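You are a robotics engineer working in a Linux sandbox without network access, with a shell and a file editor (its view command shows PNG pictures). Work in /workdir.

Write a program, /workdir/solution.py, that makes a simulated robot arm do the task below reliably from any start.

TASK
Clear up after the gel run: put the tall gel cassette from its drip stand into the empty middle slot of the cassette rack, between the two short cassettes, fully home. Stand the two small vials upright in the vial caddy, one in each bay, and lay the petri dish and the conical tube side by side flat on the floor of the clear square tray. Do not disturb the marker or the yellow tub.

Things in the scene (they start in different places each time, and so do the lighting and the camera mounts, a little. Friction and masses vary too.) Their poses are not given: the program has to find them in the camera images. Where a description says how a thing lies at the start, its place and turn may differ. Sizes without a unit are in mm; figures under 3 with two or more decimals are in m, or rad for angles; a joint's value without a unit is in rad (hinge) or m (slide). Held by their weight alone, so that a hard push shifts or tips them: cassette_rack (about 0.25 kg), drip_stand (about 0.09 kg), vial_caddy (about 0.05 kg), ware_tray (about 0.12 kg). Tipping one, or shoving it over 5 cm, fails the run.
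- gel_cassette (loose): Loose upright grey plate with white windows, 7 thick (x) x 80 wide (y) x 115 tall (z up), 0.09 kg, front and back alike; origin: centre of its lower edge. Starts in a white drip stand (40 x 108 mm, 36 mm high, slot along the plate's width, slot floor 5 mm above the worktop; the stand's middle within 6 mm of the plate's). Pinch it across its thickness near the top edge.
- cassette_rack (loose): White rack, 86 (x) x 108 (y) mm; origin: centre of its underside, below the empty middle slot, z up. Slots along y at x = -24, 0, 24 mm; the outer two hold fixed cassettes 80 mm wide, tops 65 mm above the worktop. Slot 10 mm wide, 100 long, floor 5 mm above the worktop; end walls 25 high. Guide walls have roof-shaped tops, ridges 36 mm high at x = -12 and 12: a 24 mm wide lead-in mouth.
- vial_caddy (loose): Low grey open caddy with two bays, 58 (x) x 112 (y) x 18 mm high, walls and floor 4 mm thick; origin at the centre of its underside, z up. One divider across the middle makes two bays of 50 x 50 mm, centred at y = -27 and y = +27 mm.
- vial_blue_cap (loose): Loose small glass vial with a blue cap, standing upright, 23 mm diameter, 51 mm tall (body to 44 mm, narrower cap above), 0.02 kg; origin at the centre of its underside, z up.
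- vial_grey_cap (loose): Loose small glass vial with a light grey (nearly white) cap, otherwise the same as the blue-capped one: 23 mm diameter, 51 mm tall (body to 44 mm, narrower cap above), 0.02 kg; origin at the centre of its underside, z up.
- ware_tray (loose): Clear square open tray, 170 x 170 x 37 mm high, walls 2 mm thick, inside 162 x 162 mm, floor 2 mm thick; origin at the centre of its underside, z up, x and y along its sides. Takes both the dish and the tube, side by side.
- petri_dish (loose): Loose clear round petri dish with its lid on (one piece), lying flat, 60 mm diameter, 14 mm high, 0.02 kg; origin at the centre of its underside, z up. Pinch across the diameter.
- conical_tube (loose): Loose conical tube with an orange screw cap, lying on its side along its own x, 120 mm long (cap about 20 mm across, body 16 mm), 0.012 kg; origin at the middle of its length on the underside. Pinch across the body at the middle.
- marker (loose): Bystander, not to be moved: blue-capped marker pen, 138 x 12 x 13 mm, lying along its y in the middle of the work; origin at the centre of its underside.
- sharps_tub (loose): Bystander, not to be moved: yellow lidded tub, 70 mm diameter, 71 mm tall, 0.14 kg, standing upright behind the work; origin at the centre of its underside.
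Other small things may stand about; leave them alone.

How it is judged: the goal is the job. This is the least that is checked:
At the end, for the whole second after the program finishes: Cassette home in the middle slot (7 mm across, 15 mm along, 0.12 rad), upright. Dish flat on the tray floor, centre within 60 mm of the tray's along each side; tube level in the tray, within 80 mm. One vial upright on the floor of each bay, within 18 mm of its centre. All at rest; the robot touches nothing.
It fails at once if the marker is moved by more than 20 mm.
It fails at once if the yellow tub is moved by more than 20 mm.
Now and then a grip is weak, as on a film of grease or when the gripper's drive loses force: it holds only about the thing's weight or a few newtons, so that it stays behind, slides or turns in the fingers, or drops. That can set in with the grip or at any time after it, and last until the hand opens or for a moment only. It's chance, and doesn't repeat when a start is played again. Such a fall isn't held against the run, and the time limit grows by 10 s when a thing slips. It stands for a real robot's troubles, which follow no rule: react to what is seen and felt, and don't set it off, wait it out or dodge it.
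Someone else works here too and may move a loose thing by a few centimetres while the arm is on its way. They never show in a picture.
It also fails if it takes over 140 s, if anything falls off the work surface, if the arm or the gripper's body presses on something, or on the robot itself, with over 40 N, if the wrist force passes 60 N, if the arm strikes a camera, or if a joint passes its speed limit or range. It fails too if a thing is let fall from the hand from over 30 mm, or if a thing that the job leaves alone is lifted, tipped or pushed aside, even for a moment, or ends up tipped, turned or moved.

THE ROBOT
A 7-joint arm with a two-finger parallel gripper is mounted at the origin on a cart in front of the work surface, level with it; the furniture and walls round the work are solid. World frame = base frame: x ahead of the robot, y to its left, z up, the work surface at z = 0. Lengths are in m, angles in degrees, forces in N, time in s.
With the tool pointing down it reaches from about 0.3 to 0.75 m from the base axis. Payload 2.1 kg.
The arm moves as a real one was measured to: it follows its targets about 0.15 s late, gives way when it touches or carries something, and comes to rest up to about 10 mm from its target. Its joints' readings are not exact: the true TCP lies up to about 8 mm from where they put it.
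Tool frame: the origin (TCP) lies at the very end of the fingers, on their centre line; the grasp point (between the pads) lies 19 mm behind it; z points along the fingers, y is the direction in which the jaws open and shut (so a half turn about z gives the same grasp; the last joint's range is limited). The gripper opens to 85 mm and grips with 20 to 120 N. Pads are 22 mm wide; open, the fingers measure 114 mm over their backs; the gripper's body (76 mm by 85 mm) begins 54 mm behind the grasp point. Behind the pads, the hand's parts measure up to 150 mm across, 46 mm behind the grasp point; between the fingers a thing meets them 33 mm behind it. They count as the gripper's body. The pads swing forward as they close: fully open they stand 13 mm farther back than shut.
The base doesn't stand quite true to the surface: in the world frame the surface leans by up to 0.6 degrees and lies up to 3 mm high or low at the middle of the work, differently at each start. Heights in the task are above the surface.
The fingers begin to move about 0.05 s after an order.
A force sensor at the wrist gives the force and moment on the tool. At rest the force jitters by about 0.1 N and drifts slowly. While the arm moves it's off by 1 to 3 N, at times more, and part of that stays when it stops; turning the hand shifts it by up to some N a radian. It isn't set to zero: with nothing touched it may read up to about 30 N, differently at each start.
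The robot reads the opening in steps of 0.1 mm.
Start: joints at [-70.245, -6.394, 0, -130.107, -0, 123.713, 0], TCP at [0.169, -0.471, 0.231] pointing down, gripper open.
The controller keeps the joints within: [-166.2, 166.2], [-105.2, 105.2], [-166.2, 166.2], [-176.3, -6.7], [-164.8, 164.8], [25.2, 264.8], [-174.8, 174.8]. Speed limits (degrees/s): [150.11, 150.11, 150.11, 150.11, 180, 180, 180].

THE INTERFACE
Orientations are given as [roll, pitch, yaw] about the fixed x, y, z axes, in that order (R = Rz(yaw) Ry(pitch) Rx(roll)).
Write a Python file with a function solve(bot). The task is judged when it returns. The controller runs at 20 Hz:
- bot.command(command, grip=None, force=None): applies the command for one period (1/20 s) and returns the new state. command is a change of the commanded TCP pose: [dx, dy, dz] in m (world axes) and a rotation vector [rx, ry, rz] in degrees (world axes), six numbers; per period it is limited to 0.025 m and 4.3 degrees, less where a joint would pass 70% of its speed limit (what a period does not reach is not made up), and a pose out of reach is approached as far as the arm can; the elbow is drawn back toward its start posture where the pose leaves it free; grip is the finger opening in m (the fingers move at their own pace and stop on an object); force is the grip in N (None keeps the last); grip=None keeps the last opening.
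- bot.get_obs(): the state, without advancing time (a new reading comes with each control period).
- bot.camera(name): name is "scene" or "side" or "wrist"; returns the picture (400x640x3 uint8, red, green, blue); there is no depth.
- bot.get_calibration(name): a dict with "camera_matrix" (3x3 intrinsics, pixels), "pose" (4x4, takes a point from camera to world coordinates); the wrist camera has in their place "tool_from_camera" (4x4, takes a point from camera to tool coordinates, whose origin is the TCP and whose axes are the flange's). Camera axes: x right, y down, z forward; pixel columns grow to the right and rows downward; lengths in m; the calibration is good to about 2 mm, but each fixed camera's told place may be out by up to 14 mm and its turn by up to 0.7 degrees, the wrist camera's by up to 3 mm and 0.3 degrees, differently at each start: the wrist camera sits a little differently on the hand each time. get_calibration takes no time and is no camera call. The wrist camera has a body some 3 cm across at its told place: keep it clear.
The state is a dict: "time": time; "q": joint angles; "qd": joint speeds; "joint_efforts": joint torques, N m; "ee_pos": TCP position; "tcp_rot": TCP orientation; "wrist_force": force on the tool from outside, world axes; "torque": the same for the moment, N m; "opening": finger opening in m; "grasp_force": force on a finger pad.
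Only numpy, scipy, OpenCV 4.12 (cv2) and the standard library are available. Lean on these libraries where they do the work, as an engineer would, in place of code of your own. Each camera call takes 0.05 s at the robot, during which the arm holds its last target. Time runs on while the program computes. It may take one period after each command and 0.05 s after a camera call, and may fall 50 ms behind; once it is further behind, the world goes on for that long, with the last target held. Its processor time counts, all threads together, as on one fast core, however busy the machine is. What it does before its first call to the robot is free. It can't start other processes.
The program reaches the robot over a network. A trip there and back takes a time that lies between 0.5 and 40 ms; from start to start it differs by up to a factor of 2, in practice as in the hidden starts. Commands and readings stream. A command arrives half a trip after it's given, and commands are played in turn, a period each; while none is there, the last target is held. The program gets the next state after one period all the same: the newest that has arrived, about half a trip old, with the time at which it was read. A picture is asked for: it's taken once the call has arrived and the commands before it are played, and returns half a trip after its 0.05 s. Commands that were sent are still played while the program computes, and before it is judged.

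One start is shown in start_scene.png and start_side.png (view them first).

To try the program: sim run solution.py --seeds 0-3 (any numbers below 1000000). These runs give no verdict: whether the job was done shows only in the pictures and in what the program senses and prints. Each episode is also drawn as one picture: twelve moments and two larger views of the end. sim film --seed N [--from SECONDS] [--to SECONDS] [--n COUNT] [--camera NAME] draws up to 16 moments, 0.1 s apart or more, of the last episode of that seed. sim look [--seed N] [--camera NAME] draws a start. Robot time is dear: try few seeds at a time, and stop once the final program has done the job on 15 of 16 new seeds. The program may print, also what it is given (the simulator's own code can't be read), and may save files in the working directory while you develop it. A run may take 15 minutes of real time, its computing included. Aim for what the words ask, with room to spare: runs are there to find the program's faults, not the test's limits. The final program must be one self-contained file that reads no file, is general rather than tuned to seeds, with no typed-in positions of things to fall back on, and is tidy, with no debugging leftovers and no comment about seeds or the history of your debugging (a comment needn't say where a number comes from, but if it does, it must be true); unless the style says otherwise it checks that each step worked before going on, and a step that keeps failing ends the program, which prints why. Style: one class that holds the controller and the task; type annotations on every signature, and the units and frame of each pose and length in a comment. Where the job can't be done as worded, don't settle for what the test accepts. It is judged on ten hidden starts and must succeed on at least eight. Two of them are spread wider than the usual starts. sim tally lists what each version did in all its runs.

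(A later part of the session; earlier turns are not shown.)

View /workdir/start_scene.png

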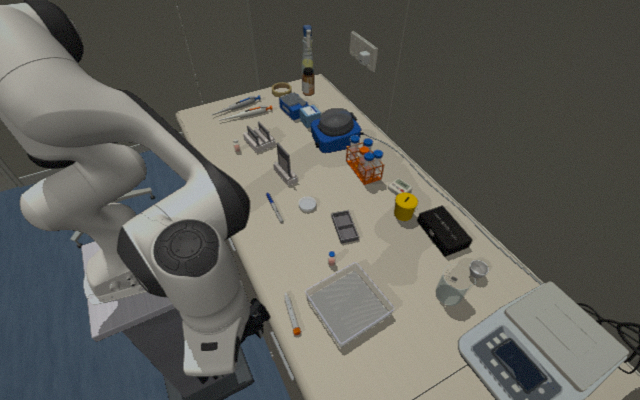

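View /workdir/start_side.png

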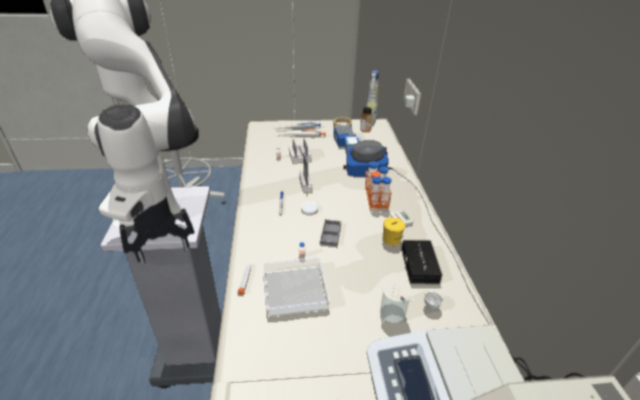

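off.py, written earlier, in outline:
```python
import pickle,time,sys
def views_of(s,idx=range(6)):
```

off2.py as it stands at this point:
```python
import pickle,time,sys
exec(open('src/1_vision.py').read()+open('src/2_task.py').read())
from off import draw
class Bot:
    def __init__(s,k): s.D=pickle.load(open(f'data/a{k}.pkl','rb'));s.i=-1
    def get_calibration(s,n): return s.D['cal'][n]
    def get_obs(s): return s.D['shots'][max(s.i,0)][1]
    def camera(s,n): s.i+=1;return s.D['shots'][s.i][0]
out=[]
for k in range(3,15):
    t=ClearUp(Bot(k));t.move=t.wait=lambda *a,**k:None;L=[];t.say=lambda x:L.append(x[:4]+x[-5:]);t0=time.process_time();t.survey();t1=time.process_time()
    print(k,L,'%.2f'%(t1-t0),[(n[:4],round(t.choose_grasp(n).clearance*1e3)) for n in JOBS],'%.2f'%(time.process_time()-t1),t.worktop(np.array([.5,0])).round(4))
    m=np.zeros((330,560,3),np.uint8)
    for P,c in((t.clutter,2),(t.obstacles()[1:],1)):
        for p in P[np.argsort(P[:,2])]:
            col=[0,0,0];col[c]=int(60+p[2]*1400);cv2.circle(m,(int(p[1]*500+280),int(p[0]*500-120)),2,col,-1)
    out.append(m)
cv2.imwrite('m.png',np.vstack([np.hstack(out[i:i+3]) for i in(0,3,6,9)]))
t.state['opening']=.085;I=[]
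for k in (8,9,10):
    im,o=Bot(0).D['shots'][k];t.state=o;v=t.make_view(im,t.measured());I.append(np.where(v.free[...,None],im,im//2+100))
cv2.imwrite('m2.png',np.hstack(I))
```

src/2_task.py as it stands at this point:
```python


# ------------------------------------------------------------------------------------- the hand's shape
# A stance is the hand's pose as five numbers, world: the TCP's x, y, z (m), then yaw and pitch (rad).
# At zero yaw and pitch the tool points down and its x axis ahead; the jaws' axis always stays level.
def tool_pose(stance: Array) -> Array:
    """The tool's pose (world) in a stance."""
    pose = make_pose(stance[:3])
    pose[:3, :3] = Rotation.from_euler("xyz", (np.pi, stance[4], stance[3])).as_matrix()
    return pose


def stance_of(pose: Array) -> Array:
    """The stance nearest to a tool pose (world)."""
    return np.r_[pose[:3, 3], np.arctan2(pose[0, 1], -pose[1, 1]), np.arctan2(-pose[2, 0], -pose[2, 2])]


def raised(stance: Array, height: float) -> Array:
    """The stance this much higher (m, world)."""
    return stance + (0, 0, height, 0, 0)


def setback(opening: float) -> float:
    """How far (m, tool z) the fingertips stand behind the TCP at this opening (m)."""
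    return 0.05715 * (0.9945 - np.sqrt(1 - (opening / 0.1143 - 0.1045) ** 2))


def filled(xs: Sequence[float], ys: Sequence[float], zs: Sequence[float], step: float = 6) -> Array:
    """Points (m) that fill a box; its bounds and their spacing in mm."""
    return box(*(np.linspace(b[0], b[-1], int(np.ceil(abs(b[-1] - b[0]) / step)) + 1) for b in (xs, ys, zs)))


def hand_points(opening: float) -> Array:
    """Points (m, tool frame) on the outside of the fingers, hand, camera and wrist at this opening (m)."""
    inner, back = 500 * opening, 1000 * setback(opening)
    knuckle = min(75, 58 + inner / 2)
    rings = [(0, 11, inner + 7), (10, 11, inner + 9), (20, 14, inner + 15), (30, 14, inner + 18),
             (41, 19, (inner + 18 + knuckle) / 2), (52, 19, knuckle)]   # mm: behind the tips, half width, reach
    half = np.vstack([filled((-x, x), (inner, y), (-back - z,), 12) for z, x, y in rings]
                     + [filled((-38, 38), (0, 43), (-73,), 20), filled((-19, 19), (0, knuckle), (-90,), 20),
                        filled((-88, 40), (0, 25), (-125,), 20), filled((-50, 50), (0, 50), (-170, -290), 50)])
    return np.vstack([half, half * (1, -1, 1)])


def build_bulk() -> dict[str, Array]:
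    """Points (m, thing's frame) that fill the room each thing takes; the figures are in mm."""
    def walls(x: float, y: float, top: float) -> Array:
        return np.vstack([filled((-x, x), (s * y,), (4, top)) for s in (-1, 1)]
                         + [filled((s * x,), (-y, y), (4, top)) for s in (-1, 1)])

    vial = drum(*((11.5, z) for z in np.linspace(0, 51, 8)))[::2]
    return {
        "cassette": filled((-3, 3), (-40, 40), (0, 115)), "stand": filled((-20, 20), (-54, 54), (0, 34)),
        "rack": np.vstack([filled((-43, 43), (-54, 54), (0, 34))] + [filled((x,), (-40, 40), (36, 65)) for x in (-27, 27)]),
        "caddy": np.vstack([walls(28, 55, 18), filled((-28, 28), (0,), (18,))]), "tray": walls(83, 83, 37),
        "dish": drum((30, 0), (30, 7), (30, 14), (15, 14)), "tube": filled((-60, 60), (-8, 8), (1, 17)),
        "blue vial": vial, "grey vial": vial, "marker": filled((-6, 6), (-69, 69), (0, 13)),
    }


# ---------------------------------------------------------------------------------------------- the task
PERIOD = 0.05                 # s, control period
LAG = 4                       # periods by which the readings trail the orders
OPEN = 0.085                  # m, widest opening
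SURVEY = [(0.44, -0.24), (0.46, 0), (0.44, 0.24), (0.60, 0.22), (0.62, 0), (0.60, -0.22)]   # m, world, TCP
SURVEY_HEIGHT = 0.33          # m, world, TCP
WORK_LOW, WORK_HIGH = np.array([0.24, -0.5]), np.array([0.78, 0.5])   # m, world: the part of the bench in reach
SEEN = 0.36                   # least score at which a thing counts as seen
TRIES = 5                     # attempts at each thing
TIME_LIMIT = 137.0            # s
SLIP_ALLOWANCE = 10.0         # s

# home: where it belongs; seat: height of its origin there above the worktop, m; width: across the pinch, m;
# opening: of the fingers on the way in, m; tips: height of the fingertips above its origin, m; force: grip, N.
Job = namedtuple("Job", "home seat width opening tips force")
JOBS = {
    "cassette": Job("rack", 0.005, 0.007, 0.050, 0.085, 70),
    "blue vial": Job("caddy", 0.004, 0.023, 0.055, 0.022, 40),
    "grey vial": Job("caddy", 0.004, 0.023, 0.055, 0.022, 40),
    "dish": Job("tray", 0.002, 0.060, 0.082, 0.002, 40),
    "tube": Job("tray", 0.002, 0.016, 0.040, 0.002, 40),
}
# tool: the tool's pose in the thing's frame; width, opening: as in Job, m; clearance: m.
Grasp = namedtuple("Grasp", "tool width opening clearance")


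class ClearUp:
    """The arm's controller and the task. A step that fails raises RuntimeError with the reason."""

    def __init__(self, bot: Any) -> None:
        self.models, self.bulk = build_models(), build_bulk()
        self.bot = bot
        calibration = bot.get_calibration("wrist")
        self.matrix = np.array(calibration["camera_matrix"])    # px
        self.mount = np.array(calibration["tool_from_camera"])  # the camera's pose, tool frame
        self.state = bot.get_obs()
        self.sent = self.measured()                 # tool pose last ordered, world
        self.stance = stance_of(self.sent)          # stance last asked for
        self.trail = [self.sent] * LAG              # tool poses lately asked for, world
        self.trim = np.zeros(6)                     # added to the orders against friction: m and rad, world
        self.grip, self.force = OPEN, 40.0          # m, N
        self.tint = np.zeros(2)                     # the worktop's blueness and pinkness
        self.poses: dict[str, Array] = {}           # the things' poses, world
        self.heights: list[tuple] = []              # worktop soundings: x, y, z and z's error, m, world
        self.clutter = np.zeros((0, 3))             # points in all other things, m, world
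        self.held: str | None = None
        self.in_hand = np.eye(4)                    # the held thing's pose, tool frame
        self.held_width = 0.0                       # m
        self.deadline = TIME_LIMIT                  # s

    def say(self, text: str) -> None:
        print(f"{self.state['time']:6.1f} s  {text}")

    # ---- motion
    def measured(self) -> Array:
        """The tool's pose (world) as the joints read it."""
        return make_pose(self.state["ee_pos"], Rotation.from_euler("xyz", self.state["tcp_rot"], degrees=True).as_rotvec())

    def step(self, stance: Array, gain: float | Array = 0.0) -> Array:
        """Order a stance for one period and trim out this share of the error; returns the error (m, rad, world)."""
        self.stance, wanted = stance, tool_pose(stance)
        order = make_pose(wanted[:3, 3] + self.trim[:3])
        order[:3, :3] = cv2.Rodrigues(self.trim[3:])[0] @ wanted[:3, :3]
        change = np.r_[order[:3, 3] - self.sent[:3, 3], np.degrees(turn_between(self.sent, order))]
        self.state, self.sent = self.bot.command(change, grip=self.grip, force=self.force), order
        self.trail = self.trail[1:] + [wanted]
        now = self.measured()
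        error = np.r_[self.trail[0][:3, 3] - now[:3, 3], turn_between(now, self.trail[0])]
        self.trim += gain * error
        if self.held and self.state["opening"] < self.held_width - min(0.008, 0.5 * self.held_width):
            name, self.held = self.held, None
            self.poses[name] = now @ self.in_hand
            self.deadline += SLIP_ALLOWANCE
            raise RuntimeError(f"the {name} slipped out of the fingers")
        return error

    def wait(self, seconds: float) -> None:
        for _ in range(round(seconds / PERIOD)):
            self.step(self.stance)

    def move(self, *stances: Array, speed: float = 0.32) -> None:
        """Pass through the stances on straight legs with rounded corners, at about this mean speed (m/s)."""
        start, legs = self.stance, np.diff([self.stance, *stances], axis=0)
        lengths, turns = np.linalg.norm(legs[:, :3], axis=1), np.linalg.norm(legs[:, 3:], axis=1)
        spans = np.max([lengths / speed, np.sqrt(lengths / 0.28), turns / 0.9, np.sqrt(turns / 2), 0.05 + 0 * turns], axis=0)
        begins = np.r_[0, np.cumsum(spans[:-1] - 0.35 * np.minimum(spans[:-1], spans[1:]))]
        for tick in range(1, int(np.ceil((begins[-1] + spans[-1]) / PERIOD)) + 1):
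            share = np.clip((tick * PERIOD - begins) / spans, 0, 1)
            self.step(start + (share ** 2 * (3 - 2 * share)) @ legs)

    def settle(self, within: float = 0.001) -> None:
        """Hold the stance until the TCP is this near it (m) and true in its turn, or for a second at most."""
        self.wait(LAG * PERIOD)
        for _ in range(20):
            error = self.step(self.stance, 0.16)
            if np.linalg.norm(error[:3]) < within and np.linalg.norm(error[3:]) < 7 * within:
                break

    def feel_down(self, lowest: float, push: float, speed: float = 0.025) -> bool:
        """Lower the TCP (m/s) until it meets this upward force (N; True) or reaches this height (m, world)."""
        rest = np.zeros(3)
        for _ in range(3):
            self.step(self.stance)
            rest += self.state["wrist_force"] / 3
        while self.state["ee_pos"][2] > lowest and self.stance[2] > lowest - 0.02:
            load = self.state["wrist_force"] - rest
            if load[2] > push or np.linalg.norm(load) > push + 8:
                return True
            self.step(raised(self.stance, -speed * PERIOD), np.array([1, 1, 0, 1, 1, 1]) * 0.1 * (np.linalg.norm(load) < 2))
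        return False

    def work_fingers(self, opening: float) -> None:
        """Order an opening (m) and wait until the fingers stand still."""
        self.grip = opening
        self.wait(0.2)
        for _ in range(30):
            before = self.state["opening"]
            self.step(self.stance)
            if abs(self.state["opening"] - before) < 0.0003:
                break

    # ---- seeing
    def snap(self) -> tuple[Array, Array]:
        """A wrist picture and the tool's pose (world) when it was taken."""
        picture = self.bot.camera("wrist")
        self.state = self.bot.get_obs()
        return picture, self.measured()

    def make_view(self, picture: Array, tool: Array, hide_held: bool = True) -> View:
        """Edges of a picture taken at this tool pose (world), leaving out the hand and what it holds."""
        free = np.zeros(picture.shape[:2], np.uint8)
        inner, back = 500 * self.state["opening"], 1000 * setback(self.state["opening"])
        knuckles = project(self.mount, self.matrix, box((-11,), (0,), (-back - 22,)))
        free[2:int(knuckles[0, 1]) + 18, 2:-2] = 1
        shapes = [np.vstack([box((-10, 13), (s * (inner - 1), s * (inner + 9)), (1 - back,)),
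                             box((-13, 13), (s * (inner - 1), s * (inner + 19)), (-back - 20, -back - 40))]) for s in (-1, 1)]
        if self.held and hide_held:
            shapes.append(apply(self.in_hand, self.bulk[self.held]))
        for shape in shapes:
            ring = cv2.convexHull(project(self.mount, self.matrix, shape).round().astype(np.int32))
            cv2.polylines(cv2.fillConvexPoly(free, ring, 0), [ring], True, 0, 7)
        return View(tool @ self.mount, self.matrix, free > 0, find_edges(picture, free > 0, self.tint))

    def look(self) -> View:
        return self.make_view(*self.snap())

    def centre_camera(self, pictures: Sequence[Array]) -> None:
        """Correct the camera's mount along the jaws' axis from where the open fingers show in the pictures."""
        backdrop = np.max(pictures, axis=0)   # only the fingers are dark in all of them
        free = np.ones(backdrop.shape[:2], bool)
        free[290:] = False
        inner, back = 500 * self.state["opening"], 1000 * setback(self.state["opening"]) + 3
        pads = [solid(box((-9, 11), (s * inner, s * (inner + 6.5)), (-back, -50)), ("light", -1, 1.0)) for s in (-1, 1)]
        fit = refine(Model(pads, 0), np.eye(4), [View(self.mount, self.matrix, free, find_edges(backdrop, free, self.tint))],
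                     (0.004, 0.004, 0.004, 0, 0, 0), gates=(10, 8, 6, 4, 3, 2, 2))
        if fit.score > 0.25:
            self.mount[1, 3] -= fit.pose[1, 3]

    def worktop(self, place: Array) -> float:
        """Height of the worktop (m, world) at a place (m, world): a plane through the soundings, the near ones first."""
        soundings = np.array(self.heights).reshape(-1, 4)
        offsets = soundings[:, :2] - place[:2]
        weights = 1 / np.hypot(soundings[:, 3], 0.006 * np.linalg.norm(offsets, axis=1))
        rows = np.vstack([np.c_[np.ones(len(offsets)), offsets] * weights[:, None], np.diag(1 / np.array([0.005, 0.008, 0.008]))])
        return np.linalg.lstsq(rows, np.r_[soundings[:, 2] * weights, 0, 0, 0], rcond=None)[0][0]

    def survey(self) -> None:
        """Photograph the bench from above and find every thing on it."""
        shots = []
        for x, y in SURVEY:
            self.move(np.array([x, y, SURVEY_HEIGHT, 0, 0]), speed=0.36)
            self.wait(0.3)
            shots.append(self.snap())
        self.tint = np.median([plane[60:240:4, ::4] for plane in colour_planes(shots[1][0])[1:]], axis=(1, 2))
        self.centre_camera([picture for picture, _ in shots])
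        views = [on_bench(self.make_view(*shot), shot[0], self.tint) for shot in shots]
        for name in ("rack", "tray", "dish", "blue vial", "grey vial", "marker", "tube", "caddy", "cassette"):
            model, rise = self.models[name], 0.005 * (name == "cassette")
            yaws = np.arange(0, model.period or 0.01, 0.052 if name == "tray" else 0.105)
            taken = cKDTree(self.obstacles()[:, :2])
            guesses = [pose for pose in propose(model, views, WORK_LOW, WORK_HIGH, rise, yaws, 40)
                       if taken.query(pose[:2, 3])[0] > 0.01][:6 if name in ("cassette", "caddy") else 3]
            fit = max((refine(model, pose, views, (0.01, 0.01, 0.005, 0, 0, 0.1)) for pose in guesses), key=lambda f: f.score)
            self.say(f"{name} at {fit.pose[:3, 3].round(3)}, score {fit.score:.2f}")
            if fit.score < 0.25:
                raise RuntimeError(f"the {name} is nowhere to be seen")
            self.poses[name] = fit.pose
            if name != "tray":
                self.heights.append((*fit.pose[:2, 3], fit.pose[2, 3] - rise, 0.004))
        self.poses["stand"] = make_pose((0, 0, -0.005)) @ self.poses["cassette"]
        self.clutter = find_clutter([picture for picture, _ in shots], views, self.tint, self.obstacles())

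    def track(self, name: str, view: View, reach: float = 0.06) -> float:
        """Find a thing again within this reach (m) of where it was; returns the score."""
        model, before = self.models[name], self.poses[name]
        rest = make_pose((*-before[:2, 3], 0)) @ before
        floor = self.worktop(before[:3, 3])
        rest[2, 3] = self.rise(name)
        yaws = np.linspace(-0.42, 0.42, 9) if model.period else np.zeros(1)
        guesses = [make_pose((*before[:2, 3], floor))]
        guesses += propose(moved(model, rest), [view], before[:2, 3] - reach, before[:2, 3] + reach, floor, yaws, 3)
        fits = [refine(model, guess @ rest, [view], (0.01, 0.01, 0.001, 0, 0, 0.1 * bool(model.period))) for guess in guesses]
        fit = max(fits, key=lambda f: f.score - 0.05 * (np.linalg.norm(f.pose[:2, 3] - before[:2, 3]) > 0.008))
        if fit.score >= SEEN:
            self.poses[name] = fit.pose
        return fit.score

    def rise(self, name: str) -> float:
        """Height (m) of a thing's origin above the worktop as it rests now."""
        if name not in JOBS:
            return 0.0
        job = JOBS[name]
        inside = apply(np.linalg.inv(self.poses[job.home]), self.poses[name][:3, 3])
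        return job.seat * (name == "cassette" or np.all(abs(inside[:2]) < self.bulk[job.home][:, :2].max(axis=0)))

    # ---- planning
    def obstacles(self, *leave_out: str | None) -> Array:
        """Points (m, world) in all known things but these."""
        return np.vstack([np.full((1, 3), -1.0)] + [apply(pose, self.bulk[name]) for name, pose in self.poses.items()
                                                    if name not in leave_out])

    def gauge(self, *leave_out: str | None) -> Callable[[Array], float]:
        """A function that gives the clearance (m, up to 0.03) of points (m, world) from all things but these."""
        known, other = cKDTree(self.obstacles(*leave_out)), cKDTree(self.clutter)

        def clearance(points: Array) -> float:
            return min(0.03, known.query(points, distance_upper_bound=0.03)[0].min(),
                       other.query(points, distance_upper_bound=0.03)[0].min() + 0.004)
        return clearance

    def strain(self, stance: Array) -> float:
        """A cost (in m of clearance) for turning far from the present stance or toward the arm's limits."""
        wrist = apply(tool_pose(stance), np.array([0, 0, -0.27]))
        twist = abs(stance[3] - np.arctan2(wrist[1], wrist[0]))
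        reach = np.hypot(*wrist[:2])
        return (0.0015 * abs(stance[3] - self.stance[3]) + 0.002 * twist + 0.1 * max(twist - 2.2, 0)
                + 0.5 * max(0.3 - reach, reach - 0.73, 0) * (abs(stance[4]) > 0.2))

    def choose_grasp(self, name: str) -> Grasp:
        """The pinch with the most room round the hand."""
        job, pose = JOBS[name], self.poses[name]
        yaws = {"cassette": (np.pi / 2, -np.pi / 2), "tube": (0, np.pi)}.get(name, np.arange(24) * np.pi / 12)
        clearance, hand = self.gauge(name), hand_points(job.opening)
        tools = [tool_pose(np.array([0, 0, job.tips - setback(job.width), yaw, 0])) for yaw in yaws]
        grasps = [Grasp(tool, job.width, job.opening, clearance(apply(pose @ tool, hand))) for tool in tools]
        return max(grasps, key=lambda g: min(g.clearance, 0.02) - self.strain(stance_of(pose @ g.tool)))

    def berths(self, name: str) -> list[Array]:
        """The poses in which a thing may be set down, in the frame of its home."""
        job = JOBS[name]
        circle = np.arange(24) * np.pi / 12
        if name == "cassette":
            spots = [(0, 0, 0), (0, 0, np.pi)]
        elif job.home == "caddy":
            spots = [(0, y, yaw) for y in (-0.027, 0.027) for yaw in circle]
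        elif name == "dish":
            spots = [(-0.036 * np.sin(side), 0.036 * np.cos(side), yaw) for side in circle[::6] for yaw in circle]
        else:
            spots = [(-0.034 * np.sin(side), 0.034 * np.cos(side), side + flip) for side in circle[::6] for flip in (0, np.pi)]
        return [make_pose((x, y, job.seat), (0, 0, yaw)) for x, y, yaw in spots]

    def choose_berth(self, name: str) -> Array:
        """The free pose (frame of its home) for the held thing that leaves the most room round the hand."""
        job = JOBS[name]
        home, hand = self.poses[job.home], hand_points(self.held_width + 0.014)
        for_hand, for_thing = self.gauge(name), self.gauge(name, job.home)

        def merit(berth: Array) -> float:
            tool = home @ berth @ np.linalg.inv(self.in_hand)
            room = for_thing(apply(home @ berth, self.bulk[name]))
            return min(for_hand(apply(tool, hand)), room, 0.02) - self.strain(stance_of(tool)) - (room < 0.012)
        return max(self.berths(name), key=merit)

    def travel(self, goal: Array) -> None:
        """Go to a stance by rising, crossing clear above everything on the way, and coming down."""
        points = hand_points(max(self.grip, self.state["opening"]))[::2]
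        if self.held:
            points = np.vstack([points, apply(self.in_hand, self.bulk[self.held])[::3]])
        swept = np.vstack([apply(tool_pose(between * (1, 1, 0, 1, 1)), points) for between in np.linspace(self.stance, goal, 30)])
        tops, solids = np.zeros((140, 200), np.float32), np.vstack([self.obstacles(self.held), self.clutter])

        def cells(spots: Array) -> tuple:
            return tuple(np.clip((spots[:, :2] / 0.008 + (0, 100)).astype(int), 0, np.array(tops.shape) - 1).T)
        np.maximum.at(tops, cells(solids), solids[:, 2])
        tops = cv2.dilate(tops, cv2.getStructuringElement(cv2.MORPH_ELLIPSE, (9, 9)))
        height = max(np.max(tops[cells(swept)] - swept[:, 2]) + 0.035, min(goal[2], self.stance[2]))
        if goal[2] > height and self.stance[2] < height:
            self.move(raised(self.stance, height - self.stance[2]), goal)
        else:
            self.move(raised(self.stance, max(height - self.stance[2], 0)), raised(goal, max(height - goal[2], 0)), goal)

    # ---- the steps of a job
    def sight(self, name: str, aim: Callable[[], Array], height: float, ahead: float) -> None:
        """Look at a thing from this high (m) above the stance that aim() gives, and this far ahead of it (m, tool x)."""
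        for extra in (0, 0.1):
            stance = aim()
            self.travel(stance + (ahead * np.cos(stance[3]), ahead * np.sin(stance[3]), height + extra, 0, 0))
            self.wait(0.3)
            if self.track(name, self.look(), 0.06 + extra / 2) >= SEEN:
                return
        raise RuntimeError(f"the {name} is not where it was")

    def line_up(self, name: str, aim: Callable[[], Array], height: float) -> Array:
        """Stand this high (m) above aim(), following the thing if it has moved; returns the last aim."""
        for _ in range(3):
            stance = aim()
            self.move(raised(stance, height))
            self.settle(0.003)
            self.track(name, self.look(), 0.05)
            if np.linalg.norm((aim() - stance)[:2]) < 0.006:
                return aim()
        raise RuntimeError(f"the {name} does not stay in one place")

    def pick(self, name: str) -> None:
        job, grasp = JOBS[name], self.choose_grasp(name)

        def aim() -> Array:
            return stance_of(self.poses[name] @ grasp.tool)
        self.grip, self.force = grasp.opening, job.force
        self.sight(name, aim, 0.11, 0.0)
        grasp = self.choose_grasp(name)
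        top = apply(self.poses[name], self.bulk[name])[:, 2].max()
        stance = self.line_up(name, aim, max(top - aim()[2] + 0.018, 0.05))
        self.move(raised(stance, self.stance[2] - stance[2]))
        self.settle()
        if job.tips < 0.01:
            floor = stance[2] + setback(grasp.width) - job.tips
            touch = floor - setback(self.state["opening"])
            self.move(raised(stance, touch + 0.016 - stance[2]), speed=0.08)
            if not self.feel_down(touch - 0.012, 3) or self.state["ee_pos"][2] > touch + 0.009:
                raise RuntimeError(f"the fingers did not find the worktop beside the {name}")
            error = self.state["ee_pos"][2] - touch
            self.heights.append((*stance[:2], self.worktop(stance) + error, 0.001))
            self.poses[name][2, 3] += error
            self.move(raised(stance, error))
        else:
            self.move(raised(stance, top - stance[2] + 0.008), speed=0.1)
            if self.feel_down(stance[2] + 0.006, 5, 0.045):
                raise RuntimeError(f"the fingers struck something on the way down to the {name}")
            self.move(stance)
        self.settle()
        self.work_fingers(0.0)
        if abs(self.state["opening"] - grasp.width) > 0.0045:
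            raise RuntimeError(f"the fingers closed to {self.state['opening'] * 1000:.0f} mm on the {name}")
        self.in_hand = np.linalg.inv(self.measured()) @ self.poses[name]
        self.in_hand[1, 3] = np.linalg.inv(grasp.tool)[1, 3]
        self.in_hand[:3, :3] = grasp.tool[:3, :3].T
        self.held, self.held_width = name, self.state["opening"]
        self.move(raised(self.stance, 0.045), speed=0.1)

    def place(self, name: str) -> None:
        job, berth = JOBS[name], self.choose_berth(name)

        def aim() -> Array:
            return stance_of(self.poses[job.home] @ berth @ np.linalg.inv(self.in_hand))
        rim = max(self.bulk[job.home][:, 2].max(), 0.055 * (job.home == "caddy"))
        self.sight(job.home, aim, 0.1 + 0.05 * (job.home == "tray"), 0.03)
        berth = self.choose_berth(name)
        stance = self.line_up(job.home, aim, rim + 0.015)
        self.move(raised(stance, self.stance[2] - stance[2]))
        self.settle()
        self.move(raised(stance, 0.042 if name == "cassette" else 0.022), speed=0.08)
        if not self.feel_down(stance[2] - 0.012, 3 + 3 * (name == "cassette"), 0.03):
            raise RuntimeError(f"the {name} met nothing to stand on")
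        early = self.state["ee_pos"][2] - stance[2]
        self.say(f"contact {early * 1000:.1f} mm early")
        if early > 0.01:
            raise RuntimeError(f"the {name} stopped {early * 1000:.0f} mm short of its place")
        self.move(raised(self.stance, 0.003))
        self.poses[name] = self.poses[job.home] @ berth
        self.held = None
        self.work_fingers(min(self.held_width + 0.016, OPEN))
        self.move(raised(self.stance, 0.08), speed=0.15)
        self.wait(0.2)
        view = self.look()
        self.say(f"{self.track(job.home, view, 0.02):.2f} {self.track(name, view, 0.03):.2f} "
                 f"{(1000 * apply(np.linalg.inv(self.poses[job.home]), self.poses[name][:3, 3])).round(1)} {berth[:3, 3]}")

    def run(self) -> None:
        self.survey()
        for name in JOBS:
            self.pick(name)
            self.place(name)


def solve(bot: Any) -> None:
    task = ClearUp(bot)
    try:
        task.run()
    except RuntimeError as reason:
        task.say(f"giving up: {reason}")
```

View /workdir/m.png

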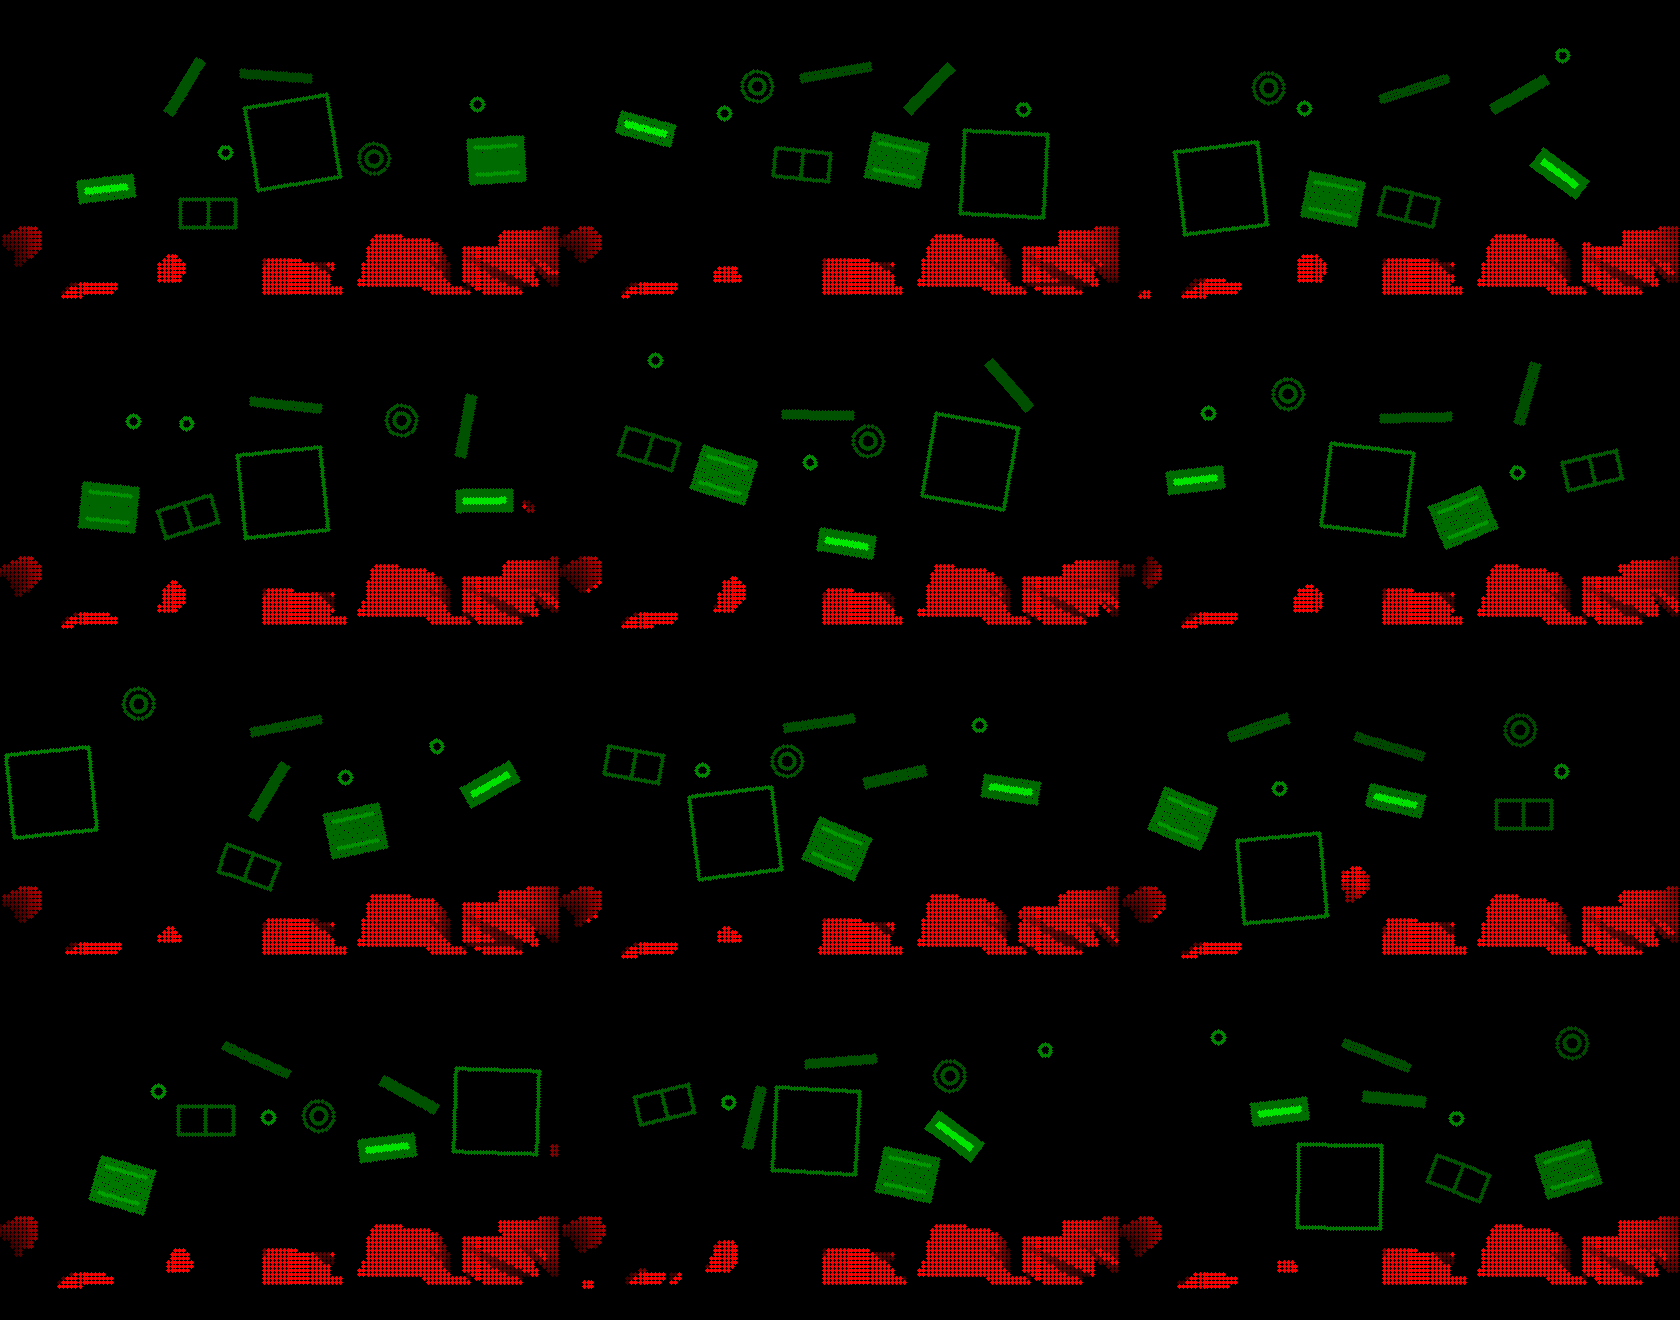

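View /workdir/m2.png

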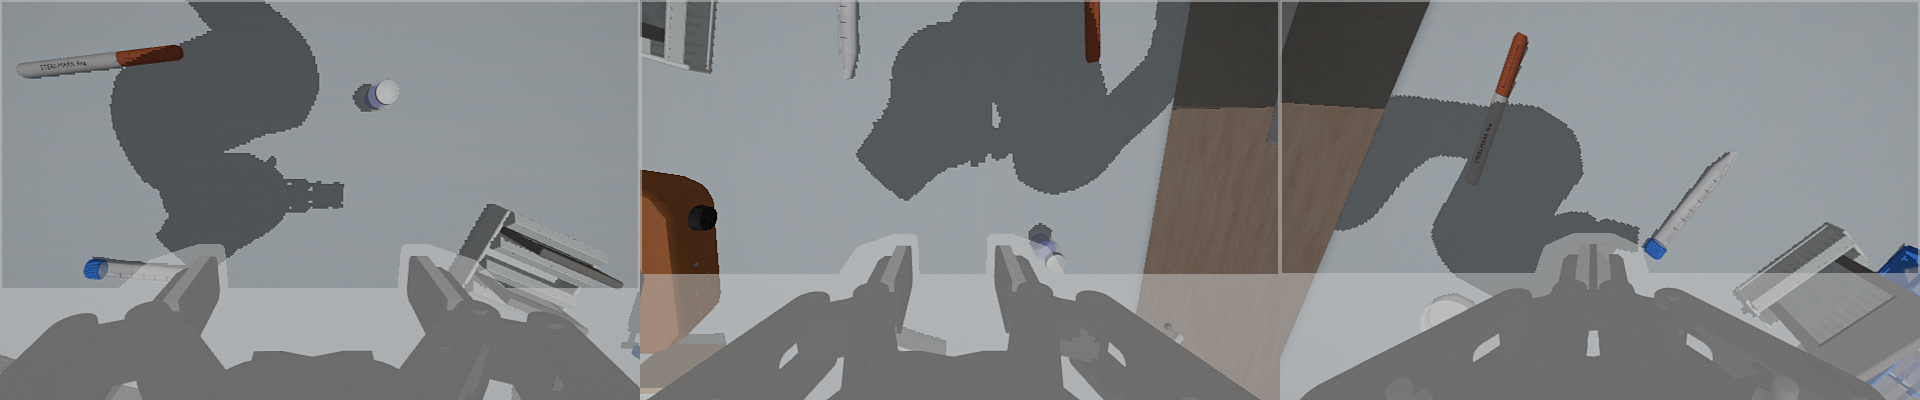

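```bash
cd /workdir; python3 - <<'E'
s=open('src/2_task.py').read()
s=s.replace('''        free[2:int(knuckles[0, 1]) + 18, 2:-2] = 1
''','''        free[2:int(knuckles[0, 1]) + 26, 2:-2] = 1
        left, right = project(self.mount, self.matrix, box((11,), (inner, -inner), (-back,)))[:, 0].astype(int)
        free[2:335, left + 6:right - 6] = 1
''')
open('src/2_task.py','w').write(s)
E
cat > src/dev.py <<'E'


import pickle, os, traceback
_solve = solve
def solve(bot):
    rec = dict(states=[], shots=[], tracks=[], says=[])
    class W:
        def get_calibration(s, n): return bot.get_calibration(n)
        def get_obs(s): return bot.get_obs()
        def camera(s, n):
            im = bot.camera(n); rec['shots'].append((im, bot.get_obs())); return im
        def command(s, c, grip=None, force=None):
            o = bot.command(c, grip=grip, force=force); rec['states'].append((o, T[0].stance, grip, T[0].held)); return o
    T = []
    init, track = ClearUp.__init__, ClearUp.track
    def init2(s, b): init(s, b); T.append(s)
    def track2(s, name, view, *a, **k):
        b = s.poses[name].copy(); r = track(s, name, view, *a, **k)
        rec['tracks'].append((len(rec['shots']) - 1, name, b, s.poses[name].copy(), r, view.camera, np.packbits(view.free)))
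        return r
    ClearUp.__init__, ClearUp.track = init2, track2
    try: _solve(W())
    except Exception: print(traceback.format_exc())
    ClearUp.__init__, ClearUp.track = init, track
    rec['cal'] = bot.get_calibration('wrist'); rec['tint'] = T[0].tint; rec['mount'] = T[0].mount
    rec['end'] = {n: bot.camera(n) for n in ('scene', 'side')}; rec['poses'] = T[0].poses
    i = int.from_bytes(os.urandom(4), 'big'); print('ID', i)
    pickle.dump(rec, open(f'/workdir/data/t{i}.pkl', 'wb'))
E
cat > go.sh <<'E'
cd /workdir; cat src/1_vision.py src/2_task.py > solution.py; cat solution.py $2 src/dev.py > dev.py
sim run dev.py --seeds $1 > o.txt 2>&1; cat o.txt >> all.txt
python3 - <<'F'
import re,os
for blk in re.split(r'(?m)^(?=seed \d+:)',open('/workdir/o.txt').read()):
    m=re.search(r'seed (\d+):.*?ID (\d+)',blk,re.S)
    if m: os.rename(f'/workdir/data/t{m[2]}.pkl',f'/workdir/data/e{m[1]}.pkl')
F
grep -v -e ", score" -e "ID " -e printed: o.txt
E
cat > show.py <<'E'
import pickle,sys
exec(open('src/1_vision.py').read()+open('src/2_task.py').read())
from off import draw
M=build_models();D=pickle.load(open(f'data/e{sys.argv[1]}.pkl','rb'));I={}
t0,t1=map(float,sys.argv[2:4]) if len(sys.argv)>2 else (10,999)
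for k,(im,o) in enumerate(D['shots']):
    if t0<=o['time']<=t1: I[k]=im.copy();cv2.putText(I[k],'%.1f'%o['time'],(560,390),0,.7,(255,255,0),2)
for k,n,b,a,r,cam,free in D['tracks']:
    if k not in I: continue
    t=D['shots'][k][1]['time'];v=View(cam,D['cal']['camera_matrix'],None,None);draw(I[k],v,M[n],a,1)
    f=np.unpackbits(free).reshape(400,640);cv2.drawContours(I[k],cv2.findContours(f,cv2.RETR_LIST,1)[0],-1,(255,0,0))
    print('%.1f %s %.2f'%(t,n,r),((a-b)[:3,3]*1e3).round(1),np.degrees(turn_between(b,a)).round(1))
I=[i[:,60:580] if 0 else i for i in I.values()];I+=[I[0]*0]*(-len(I)%4)
cv2.imwrite('m.png',np.vstack([np.hstack(I[i:i+4]) for i in range(0,len(I),4)])[...,::-1])
E
bash go.sh 3-4
```

```text
seed 3: ran (95.88 s, 3.45 s of it while the program computed)
  peaks (forces smoothed over 0.04 s; joint_speed as a share of its limit): {'wrist_N': 14.89, 'joint_speed': 0.63}; upsets: ['cassette_rack was moved 25 mm at 19.9 s']
      27.8 s  contact 1.4 mm early
      29.0 s  0.75 0.54 [-17.5 -15.9   4. ] [0.    0.    0.005]
      43.8 s  contact 0.2 mm early
      45.0 s  0.44 0.61 [-1.  25.5  3.4] [0.    0.027 0.004]
      60.2 s  contact -0.6 mm early
      61.4 s  0.94 0.50 [  5.3 -26.8   3.4] [ 0.    -0.027  0.004]
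      76.6 s  contact -4.9 mm early
      77.8 s  0.63 0.85 [35.9 -2.3  1.3] [ 3.60000000e-02 -6.61309272e-18  2.00000000e-03]
      93.2 s  contact -2.6 mm early
      94.4 s  0.68 0.76 [-2.5 -0.4 -0.3] [-3.40000000e-02  2.08189956e-18  2.00000000e-03]
seed 4: ran (94.44 s, 3.57 s of it while the program computed)
  peaks (forces smoothed over 0.04 s; joint_speed as a share of its limit): {'wrist_N': 16.11, 'joint_speed': 0.67}
      25.5 s  contact 0.5 mm early
      26.7 s  0.75 0.60 [-6.5 -0.1  4.4] [0.    0.    0.005]
      40.6 s  contact -0.7 mm early
      41.8 s  0.90 0.57 [ -1.  -24.8   3. ] [ 0.    -0.027  0.004]
      58.1 s  contact -4.0 mm early
      59.3 s  0.91 0.51 [-2.8 29.5  4. ] [0.    0.027 0.004]
      75.8 s  contact 8.1 mm early
      77.0 s  0.51 0.76 [ -2.6 -46.1   2.5] [-4.40872848e-18 -3.60000000e-02  2.00000000e-03]
      91.7 s  contact 4.0 mm early
      92.9 s  0.68 0.70 [-4.3 33.7  0.1] [-0.     0.034  0.002]
seed 3 drawn, picture: /workdir/pics/film_18_3.png
seed 4 drawn, picture: /workdir/pics/film_18_4.png
2 run
```

```bash
cd /workdir; python3 show.py 3
```

View /workdir/m.png

View /workdir/pics/film_18_3.png

```text
12.6 cassette 0.91 [-1.1 10.9 -0.9] [ 0.   0.  -0.5]
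13.7 cassette 0.83 [ 1.  -1.6  0. ] [ 0.   0.  -0.4]
20.9 rack 0.73 [-16.6  26.5   0.1] [ 0.   0.  -0.8]
25.1 rack 0.70 [-1.5  1.9  0.5] [0.  0.  0.7]
29.0 rack 0.75 [-2. -1.  0.] [ 0.   0.  -0.2]
29.0 cassette 0.54 [-18.6 -17.9  -1. ] [ 0.   0.  -0.3]
31.4 blue vial 0.55 [ 1.3  5.2 -3. ] [0. 0. 0.]
32.6 blue vial 0.51 [0.1 1.7 0. ] [0. 0. 0.]
39.7 caddy 0.78 [-0.9  8.3  1.1] [0.  0.  0.1]
40.9 caddy 0.81 [ 0.7 -1.3  0.2] [0.  0.  0.3]
45.0 caddy 0.44 [ 1.   0.4 -0.5] [ 0.   0.  -0.1]
45.0 blue vial 0.61 [ 0.  -1.1 -1.1] [0. 0. 0.]
47.2 grey vial 0.47 [-5.3  4.3  0. ] [0. 0. 0.]
48.6 grey vial 0.42 [-2.   2.1  0. ] [0. 0. 0.]
56.2 caddy 0.77 [-1.3  0.2 -0.2] [0.  0.  0.3]
57.6 caddy 0.90 [0.1 0.1 0.3] [ 0.   0.  -0.3]
61.4 caddy 0.94 [-2.7  0.7  0.1] [ 0.   0.  -0.1]
61.4 grey vial 0.50 [ 2.6  0.9 -0.6] [0. 0. 0.]
63.2 dish 0.79 [-2.7  8.5  0.6] [0. 0. 0.]
65.0 dish 0.64 [-0.7  1.   0.1] [0. 0. 0.]
71.7 tray 0.76 [-0.3  6.6  3. ] [0.  0.  0.5]
73.5 tray 0.53 [-1.1  0.6 -1.3] [ 0.   0.  -0.2]
77.8 tray 0.63 [-0.8 -0.  -0.3] [0.  0.  0.6]
77.8 dish 0.85 [-0.5 -2.  -0.9] [0. 0. 0.]
79.3 tube 0.62 [7.6 0.9 0.5] [ 0.   0.  -1.8]
81.1 tube 0.84 [-6.2  4.9  0.3] [0.  0.  0.1]
81.6 tube 0.83 [ 0.3 -0.6  0.1] [ 0.   0.  -0.1]
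88.4 tray 0.79 [ 2.1 -3.9  2.3] [ 0.   0.  -0.3]
90.2 tray 0.60 [ 0.1  4.  -1.3] [0.  0.  0.2]
94.4 tray 0.68 [-1.8 -0.2 -0.3] [0.  0.  0.1]
94.4 tube 0.76 [29.2  4.9 -2.5] [0.  0.  0.5]
```

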